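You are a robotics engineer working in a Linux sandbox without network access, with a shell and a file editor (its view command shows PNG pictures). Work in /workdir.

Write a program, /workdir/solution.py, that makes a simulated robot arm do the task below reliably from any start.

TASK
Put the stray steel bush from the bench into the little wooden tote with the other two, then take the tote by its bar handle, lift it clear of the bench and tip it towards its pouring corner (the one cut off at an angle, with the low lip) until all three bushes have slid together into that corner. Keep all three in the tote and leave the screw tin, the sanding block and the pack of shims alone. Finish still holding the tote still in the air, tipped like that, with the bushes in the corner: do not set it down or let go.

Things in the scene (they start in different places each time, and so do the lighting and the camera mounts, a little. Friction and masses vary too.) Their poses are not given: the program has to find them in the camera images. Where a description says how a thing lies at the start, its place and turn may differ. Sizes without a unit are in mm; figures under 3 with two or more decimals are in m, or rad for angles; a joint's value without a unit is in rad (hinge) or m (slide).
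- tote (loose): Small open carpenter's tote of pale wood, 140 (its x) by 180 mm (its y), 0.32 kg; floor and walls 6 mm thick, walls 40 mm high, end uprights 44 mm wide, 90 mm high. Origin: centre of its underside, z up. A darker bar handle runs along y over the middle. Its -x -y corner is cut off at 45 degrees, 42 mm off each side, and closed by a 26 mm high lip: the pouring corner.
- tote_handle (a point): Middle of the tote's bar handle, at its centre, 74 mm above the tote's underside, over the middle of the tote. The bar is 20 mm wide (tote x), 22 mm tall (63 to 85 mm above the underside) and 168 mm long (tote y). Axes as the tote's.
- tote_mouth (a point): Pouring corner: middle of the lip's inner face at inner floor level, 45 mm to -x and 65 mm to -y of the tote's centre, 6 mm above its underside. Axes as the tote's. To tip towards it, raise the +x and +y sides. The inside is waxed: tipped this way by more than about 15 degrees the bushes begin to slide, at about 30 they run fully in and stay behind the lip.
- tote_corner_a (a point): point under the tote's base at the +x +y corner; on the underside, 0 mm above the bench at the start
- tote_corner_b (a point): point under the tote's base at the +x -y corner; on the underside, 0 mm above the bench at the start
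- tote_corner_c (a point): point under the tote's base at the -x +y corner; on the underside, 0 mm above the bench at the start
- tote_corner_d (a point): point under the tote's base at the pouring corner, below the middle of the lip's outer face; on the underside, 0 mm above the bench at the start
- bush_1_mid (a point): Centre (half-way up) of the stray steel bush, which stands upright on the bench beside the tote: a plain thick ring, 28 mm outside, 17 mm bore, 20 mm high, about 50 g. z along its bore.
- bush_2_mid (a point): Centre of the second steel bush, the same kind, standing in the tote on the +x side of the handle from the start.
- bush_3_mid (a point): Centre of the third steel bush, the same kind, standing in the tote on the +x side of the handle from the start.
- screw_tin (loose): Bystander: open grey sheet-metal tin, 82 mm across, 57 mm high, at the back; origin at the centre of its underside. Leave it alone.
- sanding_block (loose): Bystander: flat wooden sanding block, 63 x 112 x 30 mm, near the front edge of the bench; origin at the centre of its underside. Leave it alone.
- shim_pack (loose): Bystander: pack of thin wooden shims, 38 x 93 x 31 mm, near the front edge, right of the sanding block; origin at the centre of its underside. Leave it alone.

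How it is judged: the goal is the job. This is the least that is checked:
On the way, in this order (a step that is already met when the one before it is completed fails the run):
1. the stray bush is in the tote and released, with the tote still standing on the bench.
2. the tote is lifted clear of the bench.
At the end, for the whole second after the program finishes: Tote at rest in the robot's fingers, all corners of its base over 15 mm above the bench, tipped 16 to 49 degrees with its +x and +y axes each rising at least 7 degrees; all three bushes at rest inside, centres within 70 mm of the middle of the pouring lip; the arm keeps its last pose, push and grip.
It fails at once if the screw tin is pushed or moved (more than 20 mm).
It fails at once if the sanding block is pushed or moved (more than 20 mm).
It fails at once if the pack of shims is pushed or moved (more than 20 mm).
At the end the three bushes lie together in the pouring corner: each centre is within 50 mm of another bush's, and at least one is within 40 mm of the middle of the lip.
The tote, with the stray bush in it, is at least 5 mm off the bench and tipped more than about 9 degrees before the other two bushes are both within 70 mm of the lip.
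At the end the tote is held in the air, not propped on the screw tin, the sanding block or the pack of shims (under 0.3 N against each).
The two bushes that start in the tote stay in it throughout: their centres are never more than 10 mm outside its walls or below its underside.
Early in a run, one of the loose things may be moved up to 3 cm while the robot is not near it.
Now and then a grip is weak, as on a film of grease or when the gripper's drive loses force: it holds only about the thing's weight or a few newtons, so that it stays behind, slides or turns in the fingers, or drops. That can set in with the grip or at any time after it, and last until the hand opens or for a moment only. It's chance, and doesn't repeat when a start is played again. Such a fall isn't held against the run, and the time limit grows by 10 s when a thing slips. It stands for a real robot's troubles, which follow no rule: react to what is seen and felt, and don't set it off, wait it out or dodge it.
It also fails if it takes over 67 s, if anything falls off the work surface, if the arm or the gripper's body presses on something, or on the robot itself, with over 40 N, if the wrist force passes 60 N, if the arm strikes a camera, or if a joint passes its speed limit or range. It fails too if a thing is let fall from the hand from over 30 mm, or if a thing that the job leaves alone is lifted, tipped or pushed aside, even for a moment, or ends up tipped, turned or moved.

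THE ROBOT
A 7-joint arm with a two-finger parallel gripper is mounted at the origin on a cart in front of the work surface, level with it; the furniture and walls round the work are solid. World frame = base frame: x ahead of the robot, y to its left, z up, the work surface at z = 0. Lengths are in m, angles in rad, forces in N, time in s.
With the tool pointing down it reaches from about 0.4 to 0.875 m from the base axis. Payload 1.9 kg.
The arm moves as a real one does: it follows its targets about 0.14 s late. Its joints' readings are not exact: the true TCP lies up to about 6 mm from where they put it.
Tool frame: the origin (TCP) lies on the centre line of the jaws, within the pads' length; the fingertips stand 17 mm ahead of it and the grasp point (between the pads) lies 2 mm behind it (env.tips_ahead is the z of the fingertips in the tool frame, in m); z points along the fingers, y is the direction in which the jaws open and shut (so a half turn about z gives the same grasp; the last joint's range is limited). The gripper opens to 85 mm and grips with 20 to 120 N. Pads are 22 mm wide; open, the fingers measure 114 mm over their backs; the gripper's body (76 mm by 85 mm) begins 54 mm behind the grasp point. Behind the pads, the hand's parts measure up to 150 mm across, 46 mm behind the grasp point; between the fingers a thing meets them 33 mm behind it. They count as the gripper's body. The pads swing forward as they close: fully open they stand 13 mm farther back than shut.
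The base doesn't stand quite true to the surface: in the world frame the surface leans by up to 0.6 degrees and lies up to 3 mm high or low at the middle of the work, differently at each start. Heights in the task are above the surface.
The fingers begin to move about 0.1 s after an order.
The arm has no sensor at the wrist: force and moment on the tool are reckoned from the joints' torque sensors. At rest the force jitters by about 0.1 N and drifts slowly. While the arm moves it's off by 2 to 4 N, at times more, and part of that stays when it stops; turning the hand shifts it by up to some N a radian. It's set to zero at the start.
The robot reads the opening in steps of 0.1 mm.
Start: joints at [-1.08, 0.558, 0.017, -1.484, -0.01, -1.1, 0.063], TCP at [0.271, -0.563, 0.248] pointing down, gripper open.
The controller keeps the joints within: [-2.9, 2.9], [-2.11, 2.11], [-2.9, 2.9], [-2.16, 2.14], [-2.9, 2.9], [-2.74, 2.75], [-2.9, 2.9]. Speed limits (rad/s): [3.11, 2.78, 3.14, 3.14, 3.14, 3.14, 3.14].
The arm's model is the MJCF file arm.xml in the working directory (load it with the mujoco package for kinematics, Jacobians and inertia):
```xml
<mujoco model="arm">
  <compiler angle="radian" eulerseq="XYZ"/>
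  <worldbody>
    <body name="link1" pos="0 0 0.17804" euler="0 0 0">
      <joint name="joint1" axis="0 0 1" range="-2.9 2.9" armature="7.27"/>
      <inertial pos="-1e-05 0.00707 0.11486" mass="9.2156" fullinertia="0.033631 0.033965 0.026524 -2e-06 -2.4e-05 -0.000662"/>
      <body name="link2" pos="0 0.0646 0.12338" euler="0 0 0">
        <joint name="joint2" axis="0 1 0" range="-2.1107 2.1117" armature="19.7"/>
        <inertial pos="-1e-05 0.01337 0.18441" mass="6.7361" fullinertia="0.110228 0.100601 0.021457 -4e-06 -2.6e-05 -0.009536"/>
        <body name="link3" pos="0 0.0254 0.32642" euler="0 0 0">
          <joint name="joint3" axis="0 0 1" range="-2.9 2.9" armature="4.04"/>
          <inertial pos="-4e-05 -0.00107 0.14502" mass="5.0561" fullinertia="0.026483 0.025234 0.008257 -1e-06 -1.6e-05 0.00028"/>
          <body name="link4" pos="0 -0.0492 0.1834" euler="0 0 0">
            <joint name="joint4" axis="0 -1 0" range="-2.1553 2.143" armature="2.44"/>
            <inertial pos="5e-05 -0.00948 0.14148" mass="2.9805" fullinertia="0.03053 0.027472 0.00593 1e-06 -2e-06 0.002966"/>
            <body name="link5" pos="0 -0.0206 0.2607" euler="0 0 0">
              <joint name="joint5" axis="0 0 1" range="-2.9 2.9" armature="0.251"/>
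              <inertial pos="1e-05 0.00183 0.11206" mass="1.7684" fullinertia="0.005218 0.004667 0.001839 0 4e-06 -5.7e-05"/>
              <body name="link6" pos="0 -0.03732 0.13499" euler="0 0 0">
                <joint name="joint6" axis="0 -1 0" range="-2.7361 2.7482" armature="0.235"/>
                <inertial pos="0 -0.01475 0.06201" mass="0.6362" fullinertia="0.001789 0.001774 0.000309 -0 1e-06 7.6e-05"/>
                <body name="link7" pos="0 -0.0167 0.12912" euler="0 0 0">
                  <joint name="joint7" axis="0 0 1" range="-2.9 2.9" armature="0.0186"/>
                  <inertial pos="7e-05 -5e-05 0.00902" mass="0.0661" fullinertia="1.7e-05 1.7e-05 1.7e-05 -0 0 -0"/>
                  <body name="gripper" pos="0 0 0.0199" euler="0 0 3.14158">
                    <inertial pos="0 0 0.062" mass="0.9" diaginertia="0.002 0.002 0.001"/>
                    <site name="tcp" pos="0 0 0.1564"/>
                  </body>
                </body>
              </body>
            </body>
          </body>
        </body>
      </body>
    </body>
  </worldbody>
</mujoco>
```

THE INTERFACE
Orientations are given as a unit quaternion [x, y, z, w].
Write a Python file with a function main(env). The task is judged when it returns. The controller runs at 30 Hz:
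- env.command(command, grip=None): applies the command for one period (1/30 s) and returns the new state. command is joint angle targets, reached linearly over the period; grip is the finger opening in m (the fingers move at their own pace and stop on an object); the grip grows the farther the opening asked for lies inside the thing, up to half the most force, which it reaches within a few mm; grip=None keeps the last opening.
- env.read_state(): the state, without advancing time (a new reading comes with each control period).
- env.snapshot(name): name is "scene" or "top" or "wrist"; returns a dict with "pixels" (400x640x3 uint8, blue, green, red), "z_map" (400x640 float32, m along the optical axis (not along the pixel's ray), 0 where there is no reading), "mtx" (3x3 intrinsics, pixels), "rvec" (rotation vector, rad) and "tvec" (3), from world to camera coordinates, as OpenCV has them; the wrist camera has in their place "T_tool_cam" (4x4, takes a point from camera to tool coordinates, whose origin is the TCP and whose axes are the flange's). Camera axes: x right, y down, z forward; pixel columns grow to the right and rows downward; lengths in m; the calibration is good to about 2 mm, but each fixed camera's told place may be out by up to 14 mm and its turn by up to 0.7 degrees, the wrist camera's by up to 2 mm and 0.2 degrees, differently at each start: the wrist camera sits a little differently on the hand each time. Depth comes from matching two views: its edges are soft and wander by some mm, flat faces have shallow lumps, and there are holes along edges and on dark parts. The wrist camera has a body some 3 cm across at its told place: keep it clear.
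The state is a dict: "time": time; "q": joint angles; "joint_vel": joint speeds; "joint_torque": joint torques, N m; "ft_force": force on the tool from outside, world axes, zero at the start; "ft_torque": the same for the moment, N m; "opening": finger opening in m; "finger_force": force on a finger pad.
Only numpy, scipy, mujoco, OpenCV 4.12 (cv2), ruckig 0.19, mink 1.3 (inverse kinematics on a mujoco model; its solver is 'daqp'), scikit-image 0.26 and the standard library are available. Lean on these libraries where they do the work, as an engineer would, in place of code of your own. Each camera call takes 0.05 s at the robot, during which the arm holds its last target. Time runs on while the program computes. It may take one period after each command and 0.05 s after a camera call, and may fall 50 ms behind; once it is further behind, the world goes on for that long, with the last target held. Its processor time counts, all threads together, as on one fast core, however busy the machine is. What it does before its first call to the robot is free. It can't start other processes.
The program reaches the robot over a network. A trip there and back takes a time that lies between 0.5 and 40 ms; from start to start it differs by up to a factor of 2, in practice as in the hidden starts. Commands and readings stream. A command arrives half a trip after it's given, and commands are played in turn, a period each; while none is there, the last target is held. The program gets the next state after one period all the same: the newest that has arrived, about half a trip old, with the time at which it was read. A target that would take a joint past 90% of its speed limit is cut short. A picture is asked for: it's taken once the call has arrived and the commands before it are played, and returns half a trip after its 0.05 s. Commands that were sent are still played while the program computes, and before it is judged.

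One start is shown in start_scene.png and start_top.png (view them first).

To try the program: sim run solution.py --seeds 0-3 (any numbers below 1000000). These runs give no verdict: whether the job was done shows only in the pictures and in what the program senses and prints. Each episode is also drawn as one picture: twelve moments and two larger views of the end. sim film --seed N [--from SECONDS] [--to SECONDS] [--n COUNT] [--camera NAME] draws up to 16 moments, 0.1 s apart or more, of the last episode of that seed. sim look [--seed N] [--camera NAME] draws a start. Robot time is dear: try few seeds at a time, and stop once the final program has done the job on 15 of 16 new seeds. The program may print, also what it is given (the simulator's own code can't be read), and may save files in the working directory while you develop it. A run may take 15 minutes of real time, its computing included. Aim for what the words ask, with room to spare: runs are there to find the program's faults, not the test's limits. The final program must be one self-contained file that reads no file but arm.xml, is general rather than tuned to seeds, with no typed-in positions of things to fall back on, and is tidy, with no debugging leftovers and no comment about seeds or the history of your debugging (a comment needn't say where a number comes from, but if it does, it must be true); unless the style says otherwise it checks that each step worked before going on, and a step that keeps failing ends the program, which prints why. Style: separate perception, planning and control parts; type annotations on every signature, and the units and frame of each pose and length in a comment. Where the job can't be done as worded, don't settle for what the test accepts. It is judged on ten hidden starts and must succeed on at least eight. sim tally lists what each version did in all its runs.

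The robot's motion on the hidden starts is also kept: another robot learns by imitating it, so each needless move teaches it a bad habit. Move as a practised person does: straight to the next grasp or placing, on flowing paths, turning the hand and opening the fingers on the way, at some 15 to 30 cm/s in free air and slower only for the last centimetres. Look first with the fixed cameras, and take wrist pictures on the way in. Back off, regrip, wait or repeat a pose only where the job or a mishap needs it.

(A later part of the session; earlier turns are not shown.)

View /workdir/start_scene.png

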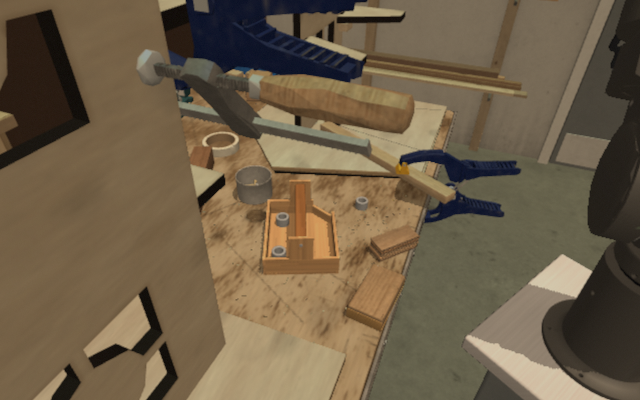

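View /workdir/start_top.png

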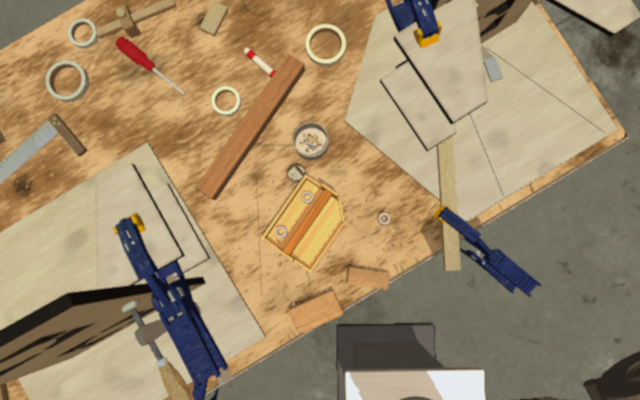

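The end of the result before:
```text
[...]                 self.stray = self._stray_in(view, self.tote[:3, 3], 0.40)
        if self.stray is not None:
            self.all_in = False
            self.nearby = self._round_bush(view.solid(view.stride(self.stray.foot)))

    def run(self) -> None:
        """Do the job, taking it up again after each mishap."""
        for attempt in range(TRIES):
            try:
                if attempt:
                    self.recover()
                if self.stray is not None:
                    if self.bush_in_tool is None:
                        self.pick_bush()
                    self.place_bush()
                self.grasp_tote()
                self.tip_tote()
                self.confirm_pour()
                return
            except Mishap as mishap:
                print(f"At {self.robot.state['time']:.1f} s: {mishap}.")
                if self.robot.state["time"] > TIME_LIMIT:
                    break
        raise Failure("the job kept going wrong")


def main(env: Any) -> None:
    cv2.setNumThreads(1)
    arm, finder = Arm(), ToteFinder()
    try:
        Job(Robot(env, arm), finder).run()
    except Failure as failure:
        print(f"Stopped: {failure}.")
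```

```bash
cd /workdir && sed -n 305,400p solution.py; sim look --seed 114 --camera top; cat dev/run.py dev/cap.py dev/ld.py; ls data dev
```

```text
        return pose

    def fit(self, view: View, guess: Pose) -> tuple[Pose, float]:
        """Tote pose refined from a guess, and the share of the nearby wood that it explains."""
        thin = np.s_[::view.stride(guess[:3, 3]), ::view.stride(guess[:3, 3])]
        wood = view.valid[thin] & (view.warmth[thin] > 0.25) & (view.brightness[thin] > 25)
        local = transform(np.linalg.inv(guess), view.points[thin][wood])
        z = local[:, 2]
        local = local[over_tote(local, 0.012) & (z > 0.014) & (z < 0.11)
                      | over_tote(local, -0.014) & (np.abs(z) < 0.014)]
        if len(local) < 100:
            return guess, 0.0
        points = transform(guess, local[::len(local) // 700 + 1])
        eye = transform(np.linalg.inv(guess), view.camera[:3, 3])
        facing = np.einsum("fi,fi->f", eye - self.centres, self.axes[:, 2]) > 0
        axes, halves = self.axes[facing], self.halves[facing]
        origins = np.einsum("fij,fj->fi", axes, self.centres[facing])
        pose, each = guess, np.arange(len(points))
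        for scale in np.geomspace(0.010, 0.002, 10):  # m, residual that halves a point's weight
            local = transform(np.linalg.inv(pose), points)
            on_face = (local @ axes.reshape(-1, 3).T).reshape(len(points), -1, 3) - origins
            beyond = on_face - np.clip(on_face, -halves, halves)
            nearest = np.einsum("nfi,nfi->nf", beyond, beyond).argmin(axis=1)
            offset = np.einsum("ni,nij->nj", beyond[each, nearest], axes[nearest])
            distance = np.linalg.norm(offset, axis=1) + 1e-9
            normal = offset / distance[:, None]
            weight = 1 / (1 + (distance / scale) ** 2)
            jacobian = np.hstack([normal, np.cross(local, normal)]) * weight[:, None]
            step = np.linalg.lstsq(jacobian, distance * weight, rcond=1e-4)[0]
            pose = pose @ make_pose(step[:3], step[3:])
        return pose, float(np.mean(distance < 0.003))


@dataclass
class Bush:
    """A bush on the bench or on the tote's floor."""

    foot: Array  # m, world: the point of its support under its centre
    axis: float | None  # rad, world: heading of the bore if it lies on its side
    match: float  # overlap of its outline with the one seen, 0 to 1


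def fit_bush(view: View, hull: Array, support: float, rise: float) -> Bush:
    """The bush whose outline best fits a convex hull (pixels); it rises `rise` from z = `support` (m)."""
    moments = cv2.moments(hull)
    middle = np.array([moments["m10"], moments["m01"]]) / moments["m00"]
    fits = []
    for axis in [None, *np.radians(np.arange(0, 180, 15))] if rise > 0.021 else [None]:
        half = np.array([0, 0, BUSH_HEIGHT / 2 if axis is None else BUSH_RADIUS])
        turn = np.zeros(3) if axis is None else np.pi / 2 * np.array([-np.sin(axis), np.cos(axis), 0])
        centre = view.on_level(middle, support + half[2])
        outline = cv2.convexHull(view.project(transform(make_pose(centre, turn), BUSH_RIMS)).astype(np.float32))
        shared = cv2.intersectConvexConvex(outline, hull)[0]
        fits.append(Bush(centre - half, axis, shared / (cv2.contourArea(outline) + moments["m00"] - shared)))
    return max(fits[1:] if rise > 0.025 else fits, key=lambda bush: bush.match)


def find_bushes(view: View, centre: Array, radius: float) -> list[Bush]:
    """Bushes within `radius` (m) of world xy `centre` (m), nearest first."""
    x, y, z = cv2.split(view.points)
    near = view.valid & ((x - float(centre[0])) ** 2 + (y - float(centre[1])) ** 2 < radius ** 2)
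    level = bench_level(z[near][::5])
    bench = near & (np.abs(z - level) < 0.008)
    if not bench.any():
        return []
    wood = np.median(view.warmth[bench][::5])
    low = ~(view.valid & ((z > level + 0.042) | (z < level - 0.015)))
    metres_per_pixel = np.median(view.depth[bench][::5]) / view.intrinsics[0, 0]
    found = []
    for contrast in STEEL_CONTRASTS:
        steel = (low & (view.warmth < wood - contrast)).astype(np.uint8)
        _, labels, stats, _ = cv2.connectedComponentsWithStats(steel)
        extent = stats[:, 2:4] * metres_per_pixel
        for label in np.flatnonzero((extent.min(axis=1) > 0.016) & (extent.max(axis=1) < 0.06)):
            left, top, width, height, area = stats[label]
            window = np.s_[max(top - height, 0):top + 2 * height, max(left - width, 0):left + 2 * width]
            blob, valid = labels[window] == label, view.valid[window]
            if (blob & near[window]).sum() < 0.4 * area:
                continue
            support = bench_level(z[window][valid & ~blob])
            rise = np.percentile(z[window][blob & valid], 85) - support
            if 0.006 < rise < 0.034 and abs(support - level) < 0.015:
                pixels = cv2.findNonZero(blob.astype(np.uint8)) + [window[1].start, window[0].start]
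                hull = cv2.convexHull((pixels + PIXEL_EDGES).reshape(-1, 2).astype(np.float32))
                found.append(fit_bush(view, hull, support, rise))
    bushes: list[Bush] = []
    for bush in sorted(found, key=lambda bush: -bush.match):
        if bush.match > 0.8 and all(np.linalg.norm(bush.foot - other.foot) > 0.018 for other in bushes):
            bushes.append(bush)
    return sorted(bushes, key=lambda bush: np.linalg.norm(bush.foot[:2] - centre[:2]))


def slide_in_fingers(view: View, bush: Pose, height: float) -> float:
    """How far (m) a held bush of the given height (m) hangs below the pose expected of its foot."""
    local = transform(np.linalg.inv(bush), view.points[::2, ::2][view.valid[::2, ::2]])
    x, y, z = local.T
picture: /workdir/pics/look_33.png
import sys; sys.path.insert(0,'/workdir/dev')
from rec import *; import solution as S
np.set_printoptions(precision=3,suppress=True,linewidth=200)
def spy(obj,name,show):
    f=getattr(obj,name)
    def g(*a,**k):
        r=f(*a,**k); show(a,r); return r
    setattr(obj,name,g)
def instrument():
    for name in ('pick_bush','place_bush','grasp_tote','tip_tote','recover'):
        def show(a,r,name=name):
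            self=a[0];st=self.robot.state
            print(name,'t=%.2f'%st['time'],'tote',self.tote[:3,3],round(np.degrees(S.yaw_of(self.tote))),'stray',self.stray and (self.stray.foot,self.stray.axis),'goal',self.robot.goal,'open %.4f F %.0f'%(st['opening'],st['finger_force']))
        spy(S.Job,name,show)
    spy(S,'slide_in_fingers',lambda a,r:print('  slide %.4f'%r))
    spy(S.TrayCensus,'add',lambda a,r:print('  census',(a[0].centres[:,:2]*1000).round().tolist()))
    spy(S.Job,'_follow_held_tote',lambda a,r:print('  moved %.4f'%r[1]))
def main(env):
    e=Rec(env); instrument()
    try: S.main(e)
    finally: e.save()
import numpy as np, pickle, os, time
def main(env):
    d={n:env.snapshot(n) for n in ("scene","top","wrist")}
    d['state']=env.read_state()
    f='/workdir/data/cap_%d.pkl'%(time.time()*1e6); print(f)
    pickle.dump(d,open(f,'wb'))
import sys,os; os.chdir('/workdir'); sys.path.insert(0,'/workdir'); sys.path.insert(0,'/workdir/dev')
from u import *; import solution as S, time
np.set_printoptions(precision=4,suppress=True,linewidth=200)
cv2.setNumThreads(1)
arm=S.Arm();F=S.ToteFinder()
def load(n): return pickle.load(open(n if '/' in n else 'data/run_%s.pkl'%n,'rb'))
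def view(sh):
    n,s,a,b,i=sh
    if n!='wrist': return S.View(s,np.eye(4))
    back=min(S.PICTURE_AGE/max(b['time']-a['time'],1e-3),1);q=b['q']+back*(a['q']-b['q'])
    return S.View(s,arm.tool(q))
def trace(log,t0,t1,k=1):
    for q,g,st,c in log[::k]:
        if t0<=st['time']<=t1: print('%.2f'%st['time'],arm.tool(q)[:3,3],arm.tool(st['q'])[:3,3],g,'%.4f %.0f'%(st['opening'],st['finger_force']),st['ft_force'].round(1),'cpu %.3f'%c)
data:
cap_1799213709024.pkl
cap_1799213709029.pkl
cap_1799213709035.pkl
cap_1799213709087.pkl
cap_1799213714029.pkl
cap_1799213714122.pkl
cap_1799214050879499.pkl
cap_1799214054686671.pkl
cap_1799214058680954.pkl
cap_1799214062505983.pkl
cap_1799214066049963.pkl
cap_1799214069807175.pkl
explore.pkl
look_10.png
look_11.png
look_12.png
look_13.png
look_14.png
look_15.png
look_16.png
look_17.png
look_18.png
look_19.png
look_20.png
look_21.png
look_22.png
look_23.png
look_24.png
look_25.png
look_26.png
look_27.png
look_28.png
look_29.png
look_30.png
look_31.png
look_32.png
look_33.png
look_34.png
look_35.png
look_6.png
look_7.png
look_8.png
look_9.png
run_215186629.pkl
run_215186643.pkl
run_215187661.pkl
run_215299438.pkl
run_215299567.pkl
run_215315230.pkl
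run_215503536.pkl
run_215503840.pkl
run_215504903.pkl
run_215505759.pkl
run_215676038.pkl
run_215677993.pkl
run_215678047.pkl
run_215680642.pkl
run_215802664.pkl
run_215814969.pkl
run_215823547.pkl
run_216070200.pkl
run_216080768.pkl
run_216087075.pkl
run_216252261.pkl
run_216258737.pkl

dev:
cap.py
explore.py
f_a.py
f_b.py
f_c.py
f_d.py
f_e.py
f_f.py
fault.py
ld.py
mont.py
rec.py
run.py
slide.py
speed.py
t1.py
t2.py
t3.py
t4.py
t5.py
t6.py
t7.py
tb.py
tc.py
u.py
v1.py
v2.py
v3.py
v4.py
```

View /workdir/pics/look_33.png

```bash
cd /workdir && sim run dev/cap.py --seeds 114 2>&1 | tail; ls -t data | head -2
```

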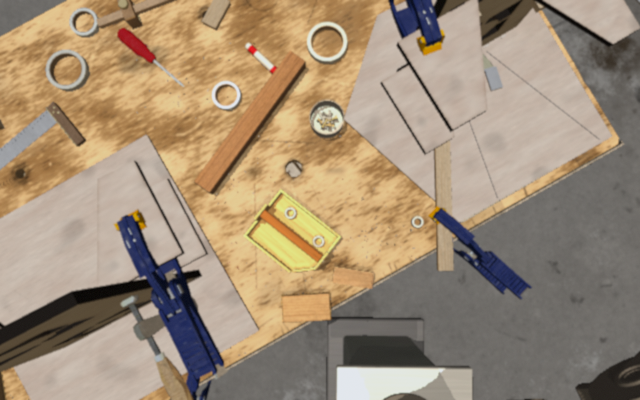

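```text
seed 114: ran (1.53 s)
  peaks (forces smoothed over 0.04 s; joint_speed as a share of its limit): {'wrist_N': 0.16, 'joint_speed': 0.0}
  printed:
    /workdir/data/cap_1799216477777601.pkl
1 run
cap_1799216477777601.pkl
run_216258737.pkl
```

```bash
cd /workdir && sim run dev/run.py --seeds 114 2>&1 | tail -30; f=$(ls -t data/run_*.pkl | head -1); echo $f; cat dev/rec.py; cat > dev/t8.py <<EOF
from ld import *
d=load('$f')
print(type(d), d.keys() if hasattr(d,'keys') else len(d))
EOF
cd dev && python t8.py
```

```text
seed 114: ran (4.7 s, 0.38 s of it while the program computed)
  peaks (forces smoothed over 0.04 s; joint_speed as a share of its limit): {'wrist_N': 1.08, 'joint_speed': 0.27}
  printed:
    At 2.7 s: the bush is not where it was seen.
      census []
    recover t=3.24 tote [ 0.458  0.268 -0.   ] -36 stray (array([ 0.271,  0.317, -0.026]), None) goal [ 0.474 -0.039  0.135 -0.207 -0.033 -1.414 -0.4  ] open 0.0520 F 0
    Stopped: there is no room to grasp the bush.
    /workdir/data/run_216496559.pkl
seed 114 drawn, picture: /workdir/pics/film_53_114.png
1 run
data/run_216496559.pkl
import sys, pickle, time, numpy as np
sys.path.insert(0,'/workdir')
class Rec:
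    def __init__(s,env): s.env=env; s.log=[]; s.shots=[]; s.tips_ahead=env.tips_ahead; s.t=time.process_time()
    def command(s,q,grip=None):
        c=time.process_time()-s.t; st=s.env.command(q,grip); s.log.append((np.array(q),grip,st,c)); s.t=time.process_time(); return st
    def read_state(s): return s.env.read_state()
    def snapshot(s,n):
        a=s.env.read_state(); r=s.env.snapshot(n); s.shots.append((n,r,a,s.env.read_state(),len(s.log))); s.t=time.process_time(); return r
    def save(s,name=None):
        f='/workdir/data/%s.pkl'%(name or 'run_%d'%(time.time()*1e3%1e9)); pickle.dump((s.log,s.shots),open(f,'wb')); print(f)
<class 'tuple'> 2
```

```bash
cd /workdir/dev && cat > t8.py <<'EOF'
from ld import *
log,shots=load('216496559')
ims=[]
for sh in shots:
    v=view(sh); print(sh[0],sh[3]['time'])
    im=sh[1]['pixels'].copy()
    for b in S.find_bushes(v,np.array([0.47,0.0,0]),0.5):
        print('  ',b); cv2.circle(im,tuple(v.project(b.foot).astype(int)),20,(0,0,255),1)
    w=cv2.applyColorMap(np.clip(v.warmth*255,0,255).astype(np.uint8),cv2.COLORMAP_JET)
    ims.append(np.hstack([im,w]))
cv2.imwrite('/workdir/pics/dbg.png',np.vstack(ims))
EOF
python t8.py; sed -n 636,860p ../solution.py
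```

View /workdir/pics/dbg.png

```text
top 0.0667
   Bush(foot=array([ 0.4747, -0.0415,  0.0015]), axis=None, match=0.96411323103001)
   Bush(foot=array([0.4268, 0.1918, 0.0056]), axis=None, match=0.9332611145388445)
   Bush(foot=array([0.4923, 0.2592, 0.0069]), axis=None, match=0.9440972502312007)
wrist 2.7
wrist 3.1167
top 3.2417
   Bush(foot=array([0.4268, 0.1923, 0.0049]), axis=None, match=0.9369485272184356)
   Bush(foot=array([0.4925, 0.2592, 0.0086]), axis=None, match=0.9504269997343573)
        middle = bush.foot + [0, 0, BUSH_HEIGHT / 2]
        options = []
        for yaw, pitch in itertools.product(yaws, np.radians([0, -6, 6, -12, 12])):
            tool = (make_pose(middle, (0.0, 0.0, yaw)) @ make_pose(np.zeros(3), (0.0, pitch, 0.0))
                    @ make_pose([0, 0, BUSH_GRIP_HEIGHT - BUSH_HEIGHT / 2], (np.pi, 0.0, 0.0)))
            grasp = as_waypoint(tool, 0.0)
            effort = 1.5 * abs(grasp[5] - like[5]) + 6 * abs(pitch) + 3 * np.linalg.norm(grasp[3:5] - like[3:5])
            options += [(effort + 2 * abs(swivel - like[6]), np.r_[grasp[:6], swivel]) for swivel in SWIVELS]
        top = bush.foot[2] + CARRY_HEIGHT
        return self._choose(options, [
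            lambda grasp: 0.7 * (1 - nearby.gap(placed(tool_pose(grasp), FINGER_SPHERES)) / FINGER_GAP),
            lambda grasp: self._wrist_lack(grasp, at_height(grasp, top)),
            lambda grasp: self._arm_lack(grasp, at_height(grasp, top))], "grasp the bush")

    def release(self, tote: Pose, bush_in_tool: Pose, like: Waypoint) -> Waypoint:
        """The hand with the bush just above the free half of the tray, jaws along the bar.

        `bush_in_tool` is in the tool frame, with its origin at the bush's foot and z up.
        """
        options = []
        for turn, along, across in itertools.product((0.0, np.pi), np.radians([0, -6, 6, -12, 12]),
                                                     np.radians([0, -6, 5])):
            tool = tote @ tool_pose(np.array([0, 0, 0, along, across, turn, 0]))
            bush = tool @ bush_in_tool
            slant = np.linalg.norm(bush[:2, 2])
            tool[:3, 3] += transform(tote, DROP_SPOT + [0, 0, BUSH_RADIUS * slant]) - bush[:3, 3]
            spot = as_waypoint(tool, 0.0)
            effort = abs(spot[5] - like[5]) + 10 * slant + 8 * abs(along) + 16 * abs(across)
            options += [(effort + 2 * abs(swivel - like[6]), np.r_[spot[:6], swivel]) for swivel in SWIVELS]
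        top = tote[2, 3] + CARRY_HEIGHT
        return self._choose(options, [lambda spot: self._wrist_lack(spot, at_height(spot, top)),
                                      lambda spot: self._arm_lack(spot, at_height(spot, top))],
                            "put the bush in the tote")

    def _bar_grasps(self, tote: Pose, like: Waypoint) -> list[tuple[float, float, Pose]]:
        """Reachable grasps of the bar: cost, best swivel (rad), tool pose in the tote frame."""
        grasps = []
        for side, lean in itertools.product((-1, 1), np.radians([0, 10, 20, 30])):
            # Side -1 puts the wrist camera over the pouring end; the lean is away from that end.
            grasp = tool_pose(np.array([*BAR_CENTRE, -lean, 0.0, side * np.pi / 2, 0.0]))
            costs = []
            for swivel in SWIVELS:
                self.keep_moving()
                hold = as_waypoint(tote @ grasp, swivel)
                ends = hold, at_height(hold, tote[2, 3] + CARRY_HEIGHT)
                lack = max(self._wrist_lack(*ends), self._arm_lack(*ends), 0.0)
                if lack < 1:
                    effort = 4 * lean + 2 * abs(hold[5] - like[5]) + abs(swivel - like[6]) + 1.5 * (side + 1)
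                    costs.append((effort + LACK_COST * lack ** 2, swivel))
            if costs:
                grasps.append((*min(costs), grasp))
        return grasps

    def _landings(self, tote: Pose, nearby: Clutter) -> list[tuple[float, Pose, float]]:
        """Places to hold the tote over: cost, pose in the standing tote's frame, lack of room."""
        outline = np.vstack([np.linspace(a, b, 8) for a, b in zip(BASE_OUTLINE, np.roll(BASE_OUTLINE, 1, 0))])
        outline = np.pad(outline, ((0, 0), (0, 1)))  # as spheres of no radius
        shifts = np.linspace(-0.06, 0.06, 5)  # m
        landings = []
        for x, y, swing in itertools.product(shifts, shifts, np.radians([0, -20, 20, 40, 60])):
            self.keep_moving()
            landing = make_pose([x, y, 0.0], (0.0, 0.0, swing))
            halfway = make_pose([x / 2, y / 2, 0.0], (0.0, 0.0, swing / 2))
            swept = np.vstack([placed(tote @ landing, outline), placed(tote @ halfway, outline)])
            lack = max(1 - min(self.clutter.gap(swept), nearby.gap(swept)) / LANDING_GAP, 0.0)
            landings.append((8 * lack ** 2 + np.hypot(x, y) / 0.04 + 3 * abs(swing), landing, lack))
        return landings

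    def tip(self, tote: Pose, nearby: Clutter, like: Waypoint) -> TipPlan:
        """The plainest grasp of the bar and tipped pose that the arm can reach, coming from `like`."""
        holds, landings = self._bar_grasps(tote, like), self._landings(tote, nearby)
        # Close to other things, the tote must go higher by `rise` (m), above their tops.
        options = [(hold_cost + landing_cost + rise / 0.015 + 1.5 * abs(swivel - hold_swivel),
                    TipPlan(grasp, hold_swivel, landing, TIP_CLEARANCE + rise, swivel))
                   for hold_cost, hold_swivel, grasp in holds for landing_cost, landing, lack in landings
                   for rise in (0.0, 0.035) if rise or lack < 0.7 for swivel in SWIVELS]

        def wrist_lack(plan: TipPlan) -> float:
            end = plan.end(tote)
            wrist = transform(tool_pose(end), WRIST_CENTRE)
            folded = np.linalg.norm(wrist - SHOULDER) < SHORTEST_REACH + REACH_PER_SWIVEL * plan.end_swivel
            return np.inf if folded else self._wrist_lack(end)

        def arm_lack(plan: TipPlan) -> float:
            return self._arm_lack(*np.linspace(plan.end(tote), plan.lifted(tote), 6))

        return self._choose(options, [wrist_lack, arm_lack], "tip the tote")

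    def retilt(self, start: Waypoint, rotation: Array) -> Waypoint:
        """The hand turned from `start` by a rotation vector (rad, world), raised a little."""
        options = []
        for x, y, z, swivel in itertools.product(*[(0.0, -0.03, 0.03)] * 2, (0.015, 0.04), (0.0, -0.4, 0.4)):
            tool = make_pose(start[:3] + [x, y, z], rotation) @ make_pose(-start[:3]) @ tool_pose(start)
            options.append((40 * np.linalg.norm([x, y, z]) + abs(swivel), as_waypoint(tool, start[6] + swivel)))
        return self._choose(options, [self._wrist_lack, self._arm_lack], "tip the tote further")

    def set_down(self, hold: Waypoint, tote_in_tool: Pose, home: Pose) -> Waypoint:
        """The hand with a slipped tote just above the bench at `home`, as near level as can be."""
        level = as_waypoint(home @ np.linalg.inv(tote_in_tool), hold[6])
        options = []
        for share in (1.0, 0.7, 0.4, 0.0):
            waypoint = hold + share * (level - hold)
            lowest = transform(tool_pose(waypoint) @ tote_in_tool, BASE_OUTLINE)[:, 2].min()
            options.append((4 * (1 - share), at_height(waypoint, waypoint[2] + home[2, 3] + 0.002 - lowest)))
        return self._choose(options, [self._wrist_lack, self._arm_lack], "set the tote down")


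# ======================================================================================
# Control
# ======================================================================================

PERIOD = 1 / 30  # s
FREE_SPEED = 0.28  # m/s
TIP_SPEED = 0.19  # m/s
ACCELERATION = 0.8  # m/s^2
JERK = 5.0  # m/s^3
BLEND = FREE_SPEED / ACCELERATION + ACCELERATION / JERK  # s of overlap that keeps the speed up
JOINT_SPEED = 1.9  # rad/s: the strokes are slowed to keep every joint about this slow
YAW_LEVER = 0.17  # m: a turn of one radian is paced like a move of this length
LEAN_LEVER = 0.50  # m: the same for leaning the hand
SWIVEL_LEVER = 0.28  # m: the same for swinging the elbow
ARM_LAG = 0.14  # s
PICTURE_AGE = 0.06  # s, from a wrist picture to the state read after it
BUMP_FORCE = 16.0  # N, a quick rise in the force on the tool that means something is in the way
SQUEEZE_FORCE = 40.0  # N, the same while the closing pads press a thing against the bench
FIRM_GRIP = 10.0  # N on a pad


@dataclass
class Stroke:
    """One straight rest-to-rest move. Overlapping strokes add up to a flowing path."""

    change: Waypoint
    progress: ruckig.Trajectory  # from 0 to 1
    clock: float = 0.0  # s

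    def still_to_go(self) -> Waypoint:
        """The part of the change that is not yet made."""
        return self.change * (1 - self.progress.at_time(self.clock)[0][0])


class Robot:
    """Streams joint targets, works the gripper, takes pictures and watches force and grip."""

    def __init__(self, env: Any, arm: Arm) -> None:
        self.env = env
        self.arm = arm
        self.timing = ruckig.Ruckig(1)
        self.state = env.read_state()
        self.q = np.array(self.state["q"])  # rad, last target
        self.goal = self.measured()  # where the running strokes end
        self.strokes: list[Stroke] = []
        self.pace = 1.0  # share of real time at which the strokes run
        self.grip: float | None = None  # m, opening asked for
        self.holding = False
        self.least_opening = 0.0  # m: the fingers only get this close if the thing is gone
        self.usual_force = np.zeros(3)  # N, world: slow average of the force on the tool
        self.squeezing_until = 0.0  # s
        self.last_call = time.process_time()  # s

    def measured(self) -> Waypoint:
        """Where the joints' readings put the hand."""
        return as_waypoint(self.arm.tool(self.state["q"]), self.state["q"][2])

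    def go(self, target: Waypoint, speed: float = FREE_SPEED) -> None:
        """Start a stroke (speed in m/s) from the present goal, on top of those still running."""
        change = target - self.goal
        length = max(np.linalg.norm(change[:3]), LEAN_LEVER * np.linalg.norm(change[3:5]),
                     YAW_LEVER * abs(change[5]), SWIVEL_LEVER * abs(change[6]), 1e-4)  # m
        request = ruckig.InputParameter(1)
        request.current_position, request.target_position = [0.0], [1.0]
        request.max_velocity = [speed / length]
        request.max_acceleration = [ACCELERATION / length]
        request.max_jerk = [JERK / length]
        progress = ruckig.Trajectory(1)
        self.timing.calculate(request, progress)
        self.strokes.append(Stroke(change, progress))
        self.goal = target.copy()

    def _send(self, seconds: float) -> Waypoint:
        """Advance the strokes' clocks and command the resulting target for one period."""
        for stroke in self.strokes:
            stroke.clock += seconds * self.pace
        self.strokes = [s for s in self.strokes if s.clock < s.progress.duration]
        target = self.goal - sum(stroke.still_to_go() for stroke in self.strokes)
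        before, self.q = self.q, self.arm.solve(target, self.q)
        fastest = np.abs(self.q - before).max() / PERIOD  # rad/s
        self.pace = min(1.0, self.pace * min(1.1, JOINT_SPEED / (fastest + 1e-9)))
        self.state = self.env.command(self.q, self.grip)
        self.last_call = time.process_time()
        return target

    def step(self) -> None:
        """One control period; stops and raises Mishap on a collision or a lost grip."""
        before = self.state["ft_force"]
        self._send(PERIOD)
        surplus = (self.state["ft_force"] + before) / 2 - self.usual_force
        squeezing = self.state["time"] < self.squeezing_until
        if np.linalg.norm(surplus) > (SQUEEZE_FORCE if squeezing else BUMP_FORCE):
            self.strokes, self.goal = [], self.measured()
            self.squeezing_until = self.state["time"] + 0.8
            self.usual_force = self.usual_force + surplus / 2
            raise Bump(f"the hand met something with {np.linalg.norm(surplus):.0f} N")
        if not squeezing:
            self.usual_force = self.usual_force + surplus * PERIOD / 0.5
        if self.holding and self._empty():
            self.holding = False
            self.brake()
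            raise Mishap("the thing slipped out of the fingers")

    def brake(self) -> None:
        """Slow to a stop along the present path."""
        for pace in (0.85, 0.65, 0.45, 0.25, 0.1):
            target = self._send(pace * PERIOD)
        self.strokes, self.goal = [], target

    def run(self, until_left: float = 0.0) -> None:
        """Play the strokes until they have no more than `until_left` (s) to go."""
        while any(s.progress.duration - s.clock > until_left for s in self.strokes):
            self.step()

    def follow(self, legs: list[Waypoint]) -> None:
        """Start along a route, rounding its corners; the last leg is left running."""
        for leg in legs[:-1]:
            self.go(leg)
```

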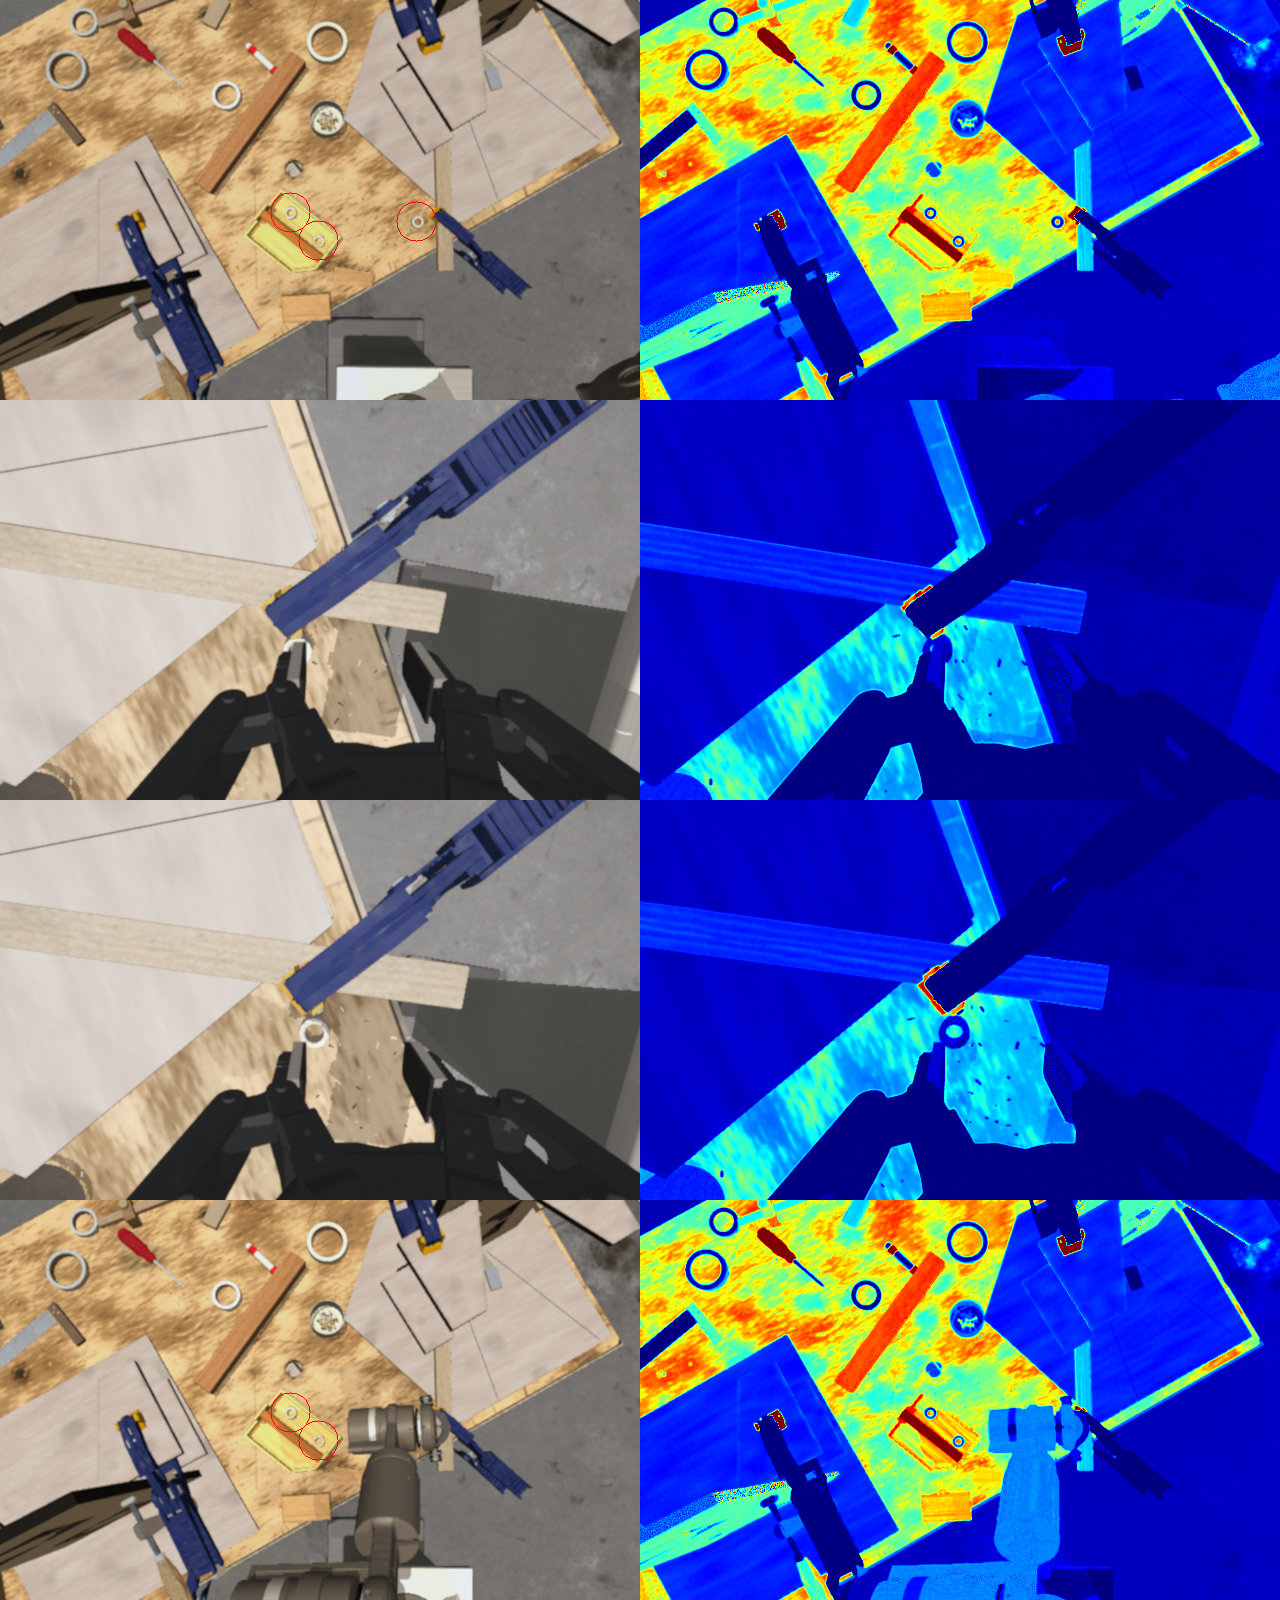

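```bash
cd /workdir/dev && cp ../solution.py solution_v13.py && cat > t8.py <<'EOF'
from ld import *
import glob
log,shots=load('216496559')
V=[view(s) for s in shots]
hand=np.array([0.474,-0.039,0.135])
for v,r in ((V[1],0.09),(V[2],0.09),(V[2],0.35)):
    x,y,z=cv2.split(v.points); near=v.valid&(np.hypot(x-hand[0],y-hand[1])<r); lv=S.bench_level(z[near][::5]); b=near&(abs(z-lv)<0.008)
    print(r,'level',lv,'warmth pct',np.percentile(v.warmth[b],[5,25,50,75,95]),S.find_bushes(v,hand,r))
print('err first',S.camera_error(V[0],V[1],np.array([0.4747,-0.0415,0])),S.camera_error(V[0],V[2],np.array([0.4747,-0.0415,0])))
e=S.camera_error(V[3],V[2],hand);print('err recover',e)
V[3].shift(e); bs=S.find_bushes(V[3],np.array([0.458,0.268,0]),0.4)
for b in bs: print(b,V[3].project(b.foot))
print('levels',S.bench_grain(V[1],hand,140)[1],S.bench_grain(V[0],hand,180)[1])
for n,v in zip('0123',V):
    p=v.points[v.valid]; 
    for nm,c in (('ply',(0.62,-0.16)),('bench',(0.52,0.03)),('stick',(0.55,-0.09))):
        m=v.valid&(np.hypot(v.points[...,0]-c[0],v.points[...,1]-c[1])<0.012)
        if m.any(): print(n,nm,np.median(v.points[m][:,2]).round(4),np.median(v.warmth[m]).round(2))
EOF
python t8.py; cat u.py mont.py | head -60
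```

```bash
cd /workdir && mkdir -p data/looks && time (for s in $(seq 200 259); do p=$(sim look --seed $s --camera top | sed 's/picture: //'); mv $p data/looks/$s.png; done); ls data/looks | wc -l
```

```text
0.09 level -0.0004533231258392334 warmth pct [0.2689 0.3058 0.3233 0.3532 0.419 ] []
0.09 level -0.0007416903972625732 warmth pct [0.2624 0.3062 0.328  0.3608 0.436 ] [Bush(foot=array([ 0.4949, -0.0249, -0.0005]), axis=None, match=0.938941145111346)]
0.35 level 0.023431599140167236 warmth pct [0.0601 0.0658 0.0706 0.0755 0.082 ] []
err first [ 0.02    0.014  -0.0006] [ 0.022  0.014 -0.001]
err recover [ 0.022  0.018 -0.025]
Bush(foot=array([ 0.5144,  0.2771, -0.0164]), axis=None, match=0.9421347341936434) [290.0695 212.8406]
Bush(foot=array([ 0.4487,  0.2099, -0.0202]), axis=None, match=0.9435241421244102) [318.1527 240.8968]
Bush(foot=array([ 0.2686,  0.315 , -0.0273]), axis=None, match=0.8391880972545709) [272.8596 316.9063]
levels -0.00027307868003845215 0.00031447410583496094
0 ply 0.0256 0.16
0 bench -0.0013 0.56
0 stick 0.0437 0.33
1 ply 0.0235 0.07
1 bench 0.0002 0.39
1 stick 0.0439 0.16
2 ply 0.0233 0.07
2 bench 0.0014 0.37
2 stick 0.0435 0.16
3 ply -0.0022 0.16
3 bench 0.0948 0.63
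3 stick 0.015 0.32
import numpy as np, cv2, pickle, glob
def cloud(s,T=None):
    K=s['mtx']; z=s['z_map']; v,u=np.mgrid[:400,:640]
    P=np.stack([(u-K[0,2])/K[0,0]*z,(v-K[1,2])/K[1,1]*z,z],-1)
    if T is None:
        R=cv2.Rodrigues(s['rvec'])[0]; return (P-s['tvec'])@R
    return P@T[:3,:3].T+T[:3,3]
def campos(s):
    R=cv2.Rodrigues(s['rvec'])[0]; return -R.T@s['tvec']
def cmap(h,lo,hi,valid=None):
    im=cv2.applyColorMap(np.clip((h-lo)/(hi-lo)*255,0,255).astype(np.uint8),cv2.COLORMAP_TURBO)
    if valid is not None: im[~valid]=0
    return im
import cv2,glob,sys,numpy as np
t=[]
for s in range(int(sys.argv[1]),int(sys.argv[2])+1):
    f=sorted(glob.glob(f'/workdir/pics/film_*_{s}.png'),key=lambda f:int(f.split('_')[1]))[-1];im=cv2.imread(f)
    a=cv2.resize(im[715:1075,150:510],(240,240));b=cv2.resize(im[40:180,60:200],(240,240));c=cv2.resize(im[490:630,960:1100],(240,240))
    x=np.hstack([b,c,a]);cv2.putText(x,str(s),(3,18),0,.7,(255,255,255),2);t.append(x)
cv2.imwrite(sys.argv[3],np.vstack([np.hstack(t[i:i+2]) for i in range(0,len(t),2)]))
```

```text
60

real	2m42.854s
user	0m1.967s
sys	0m0.697s
```

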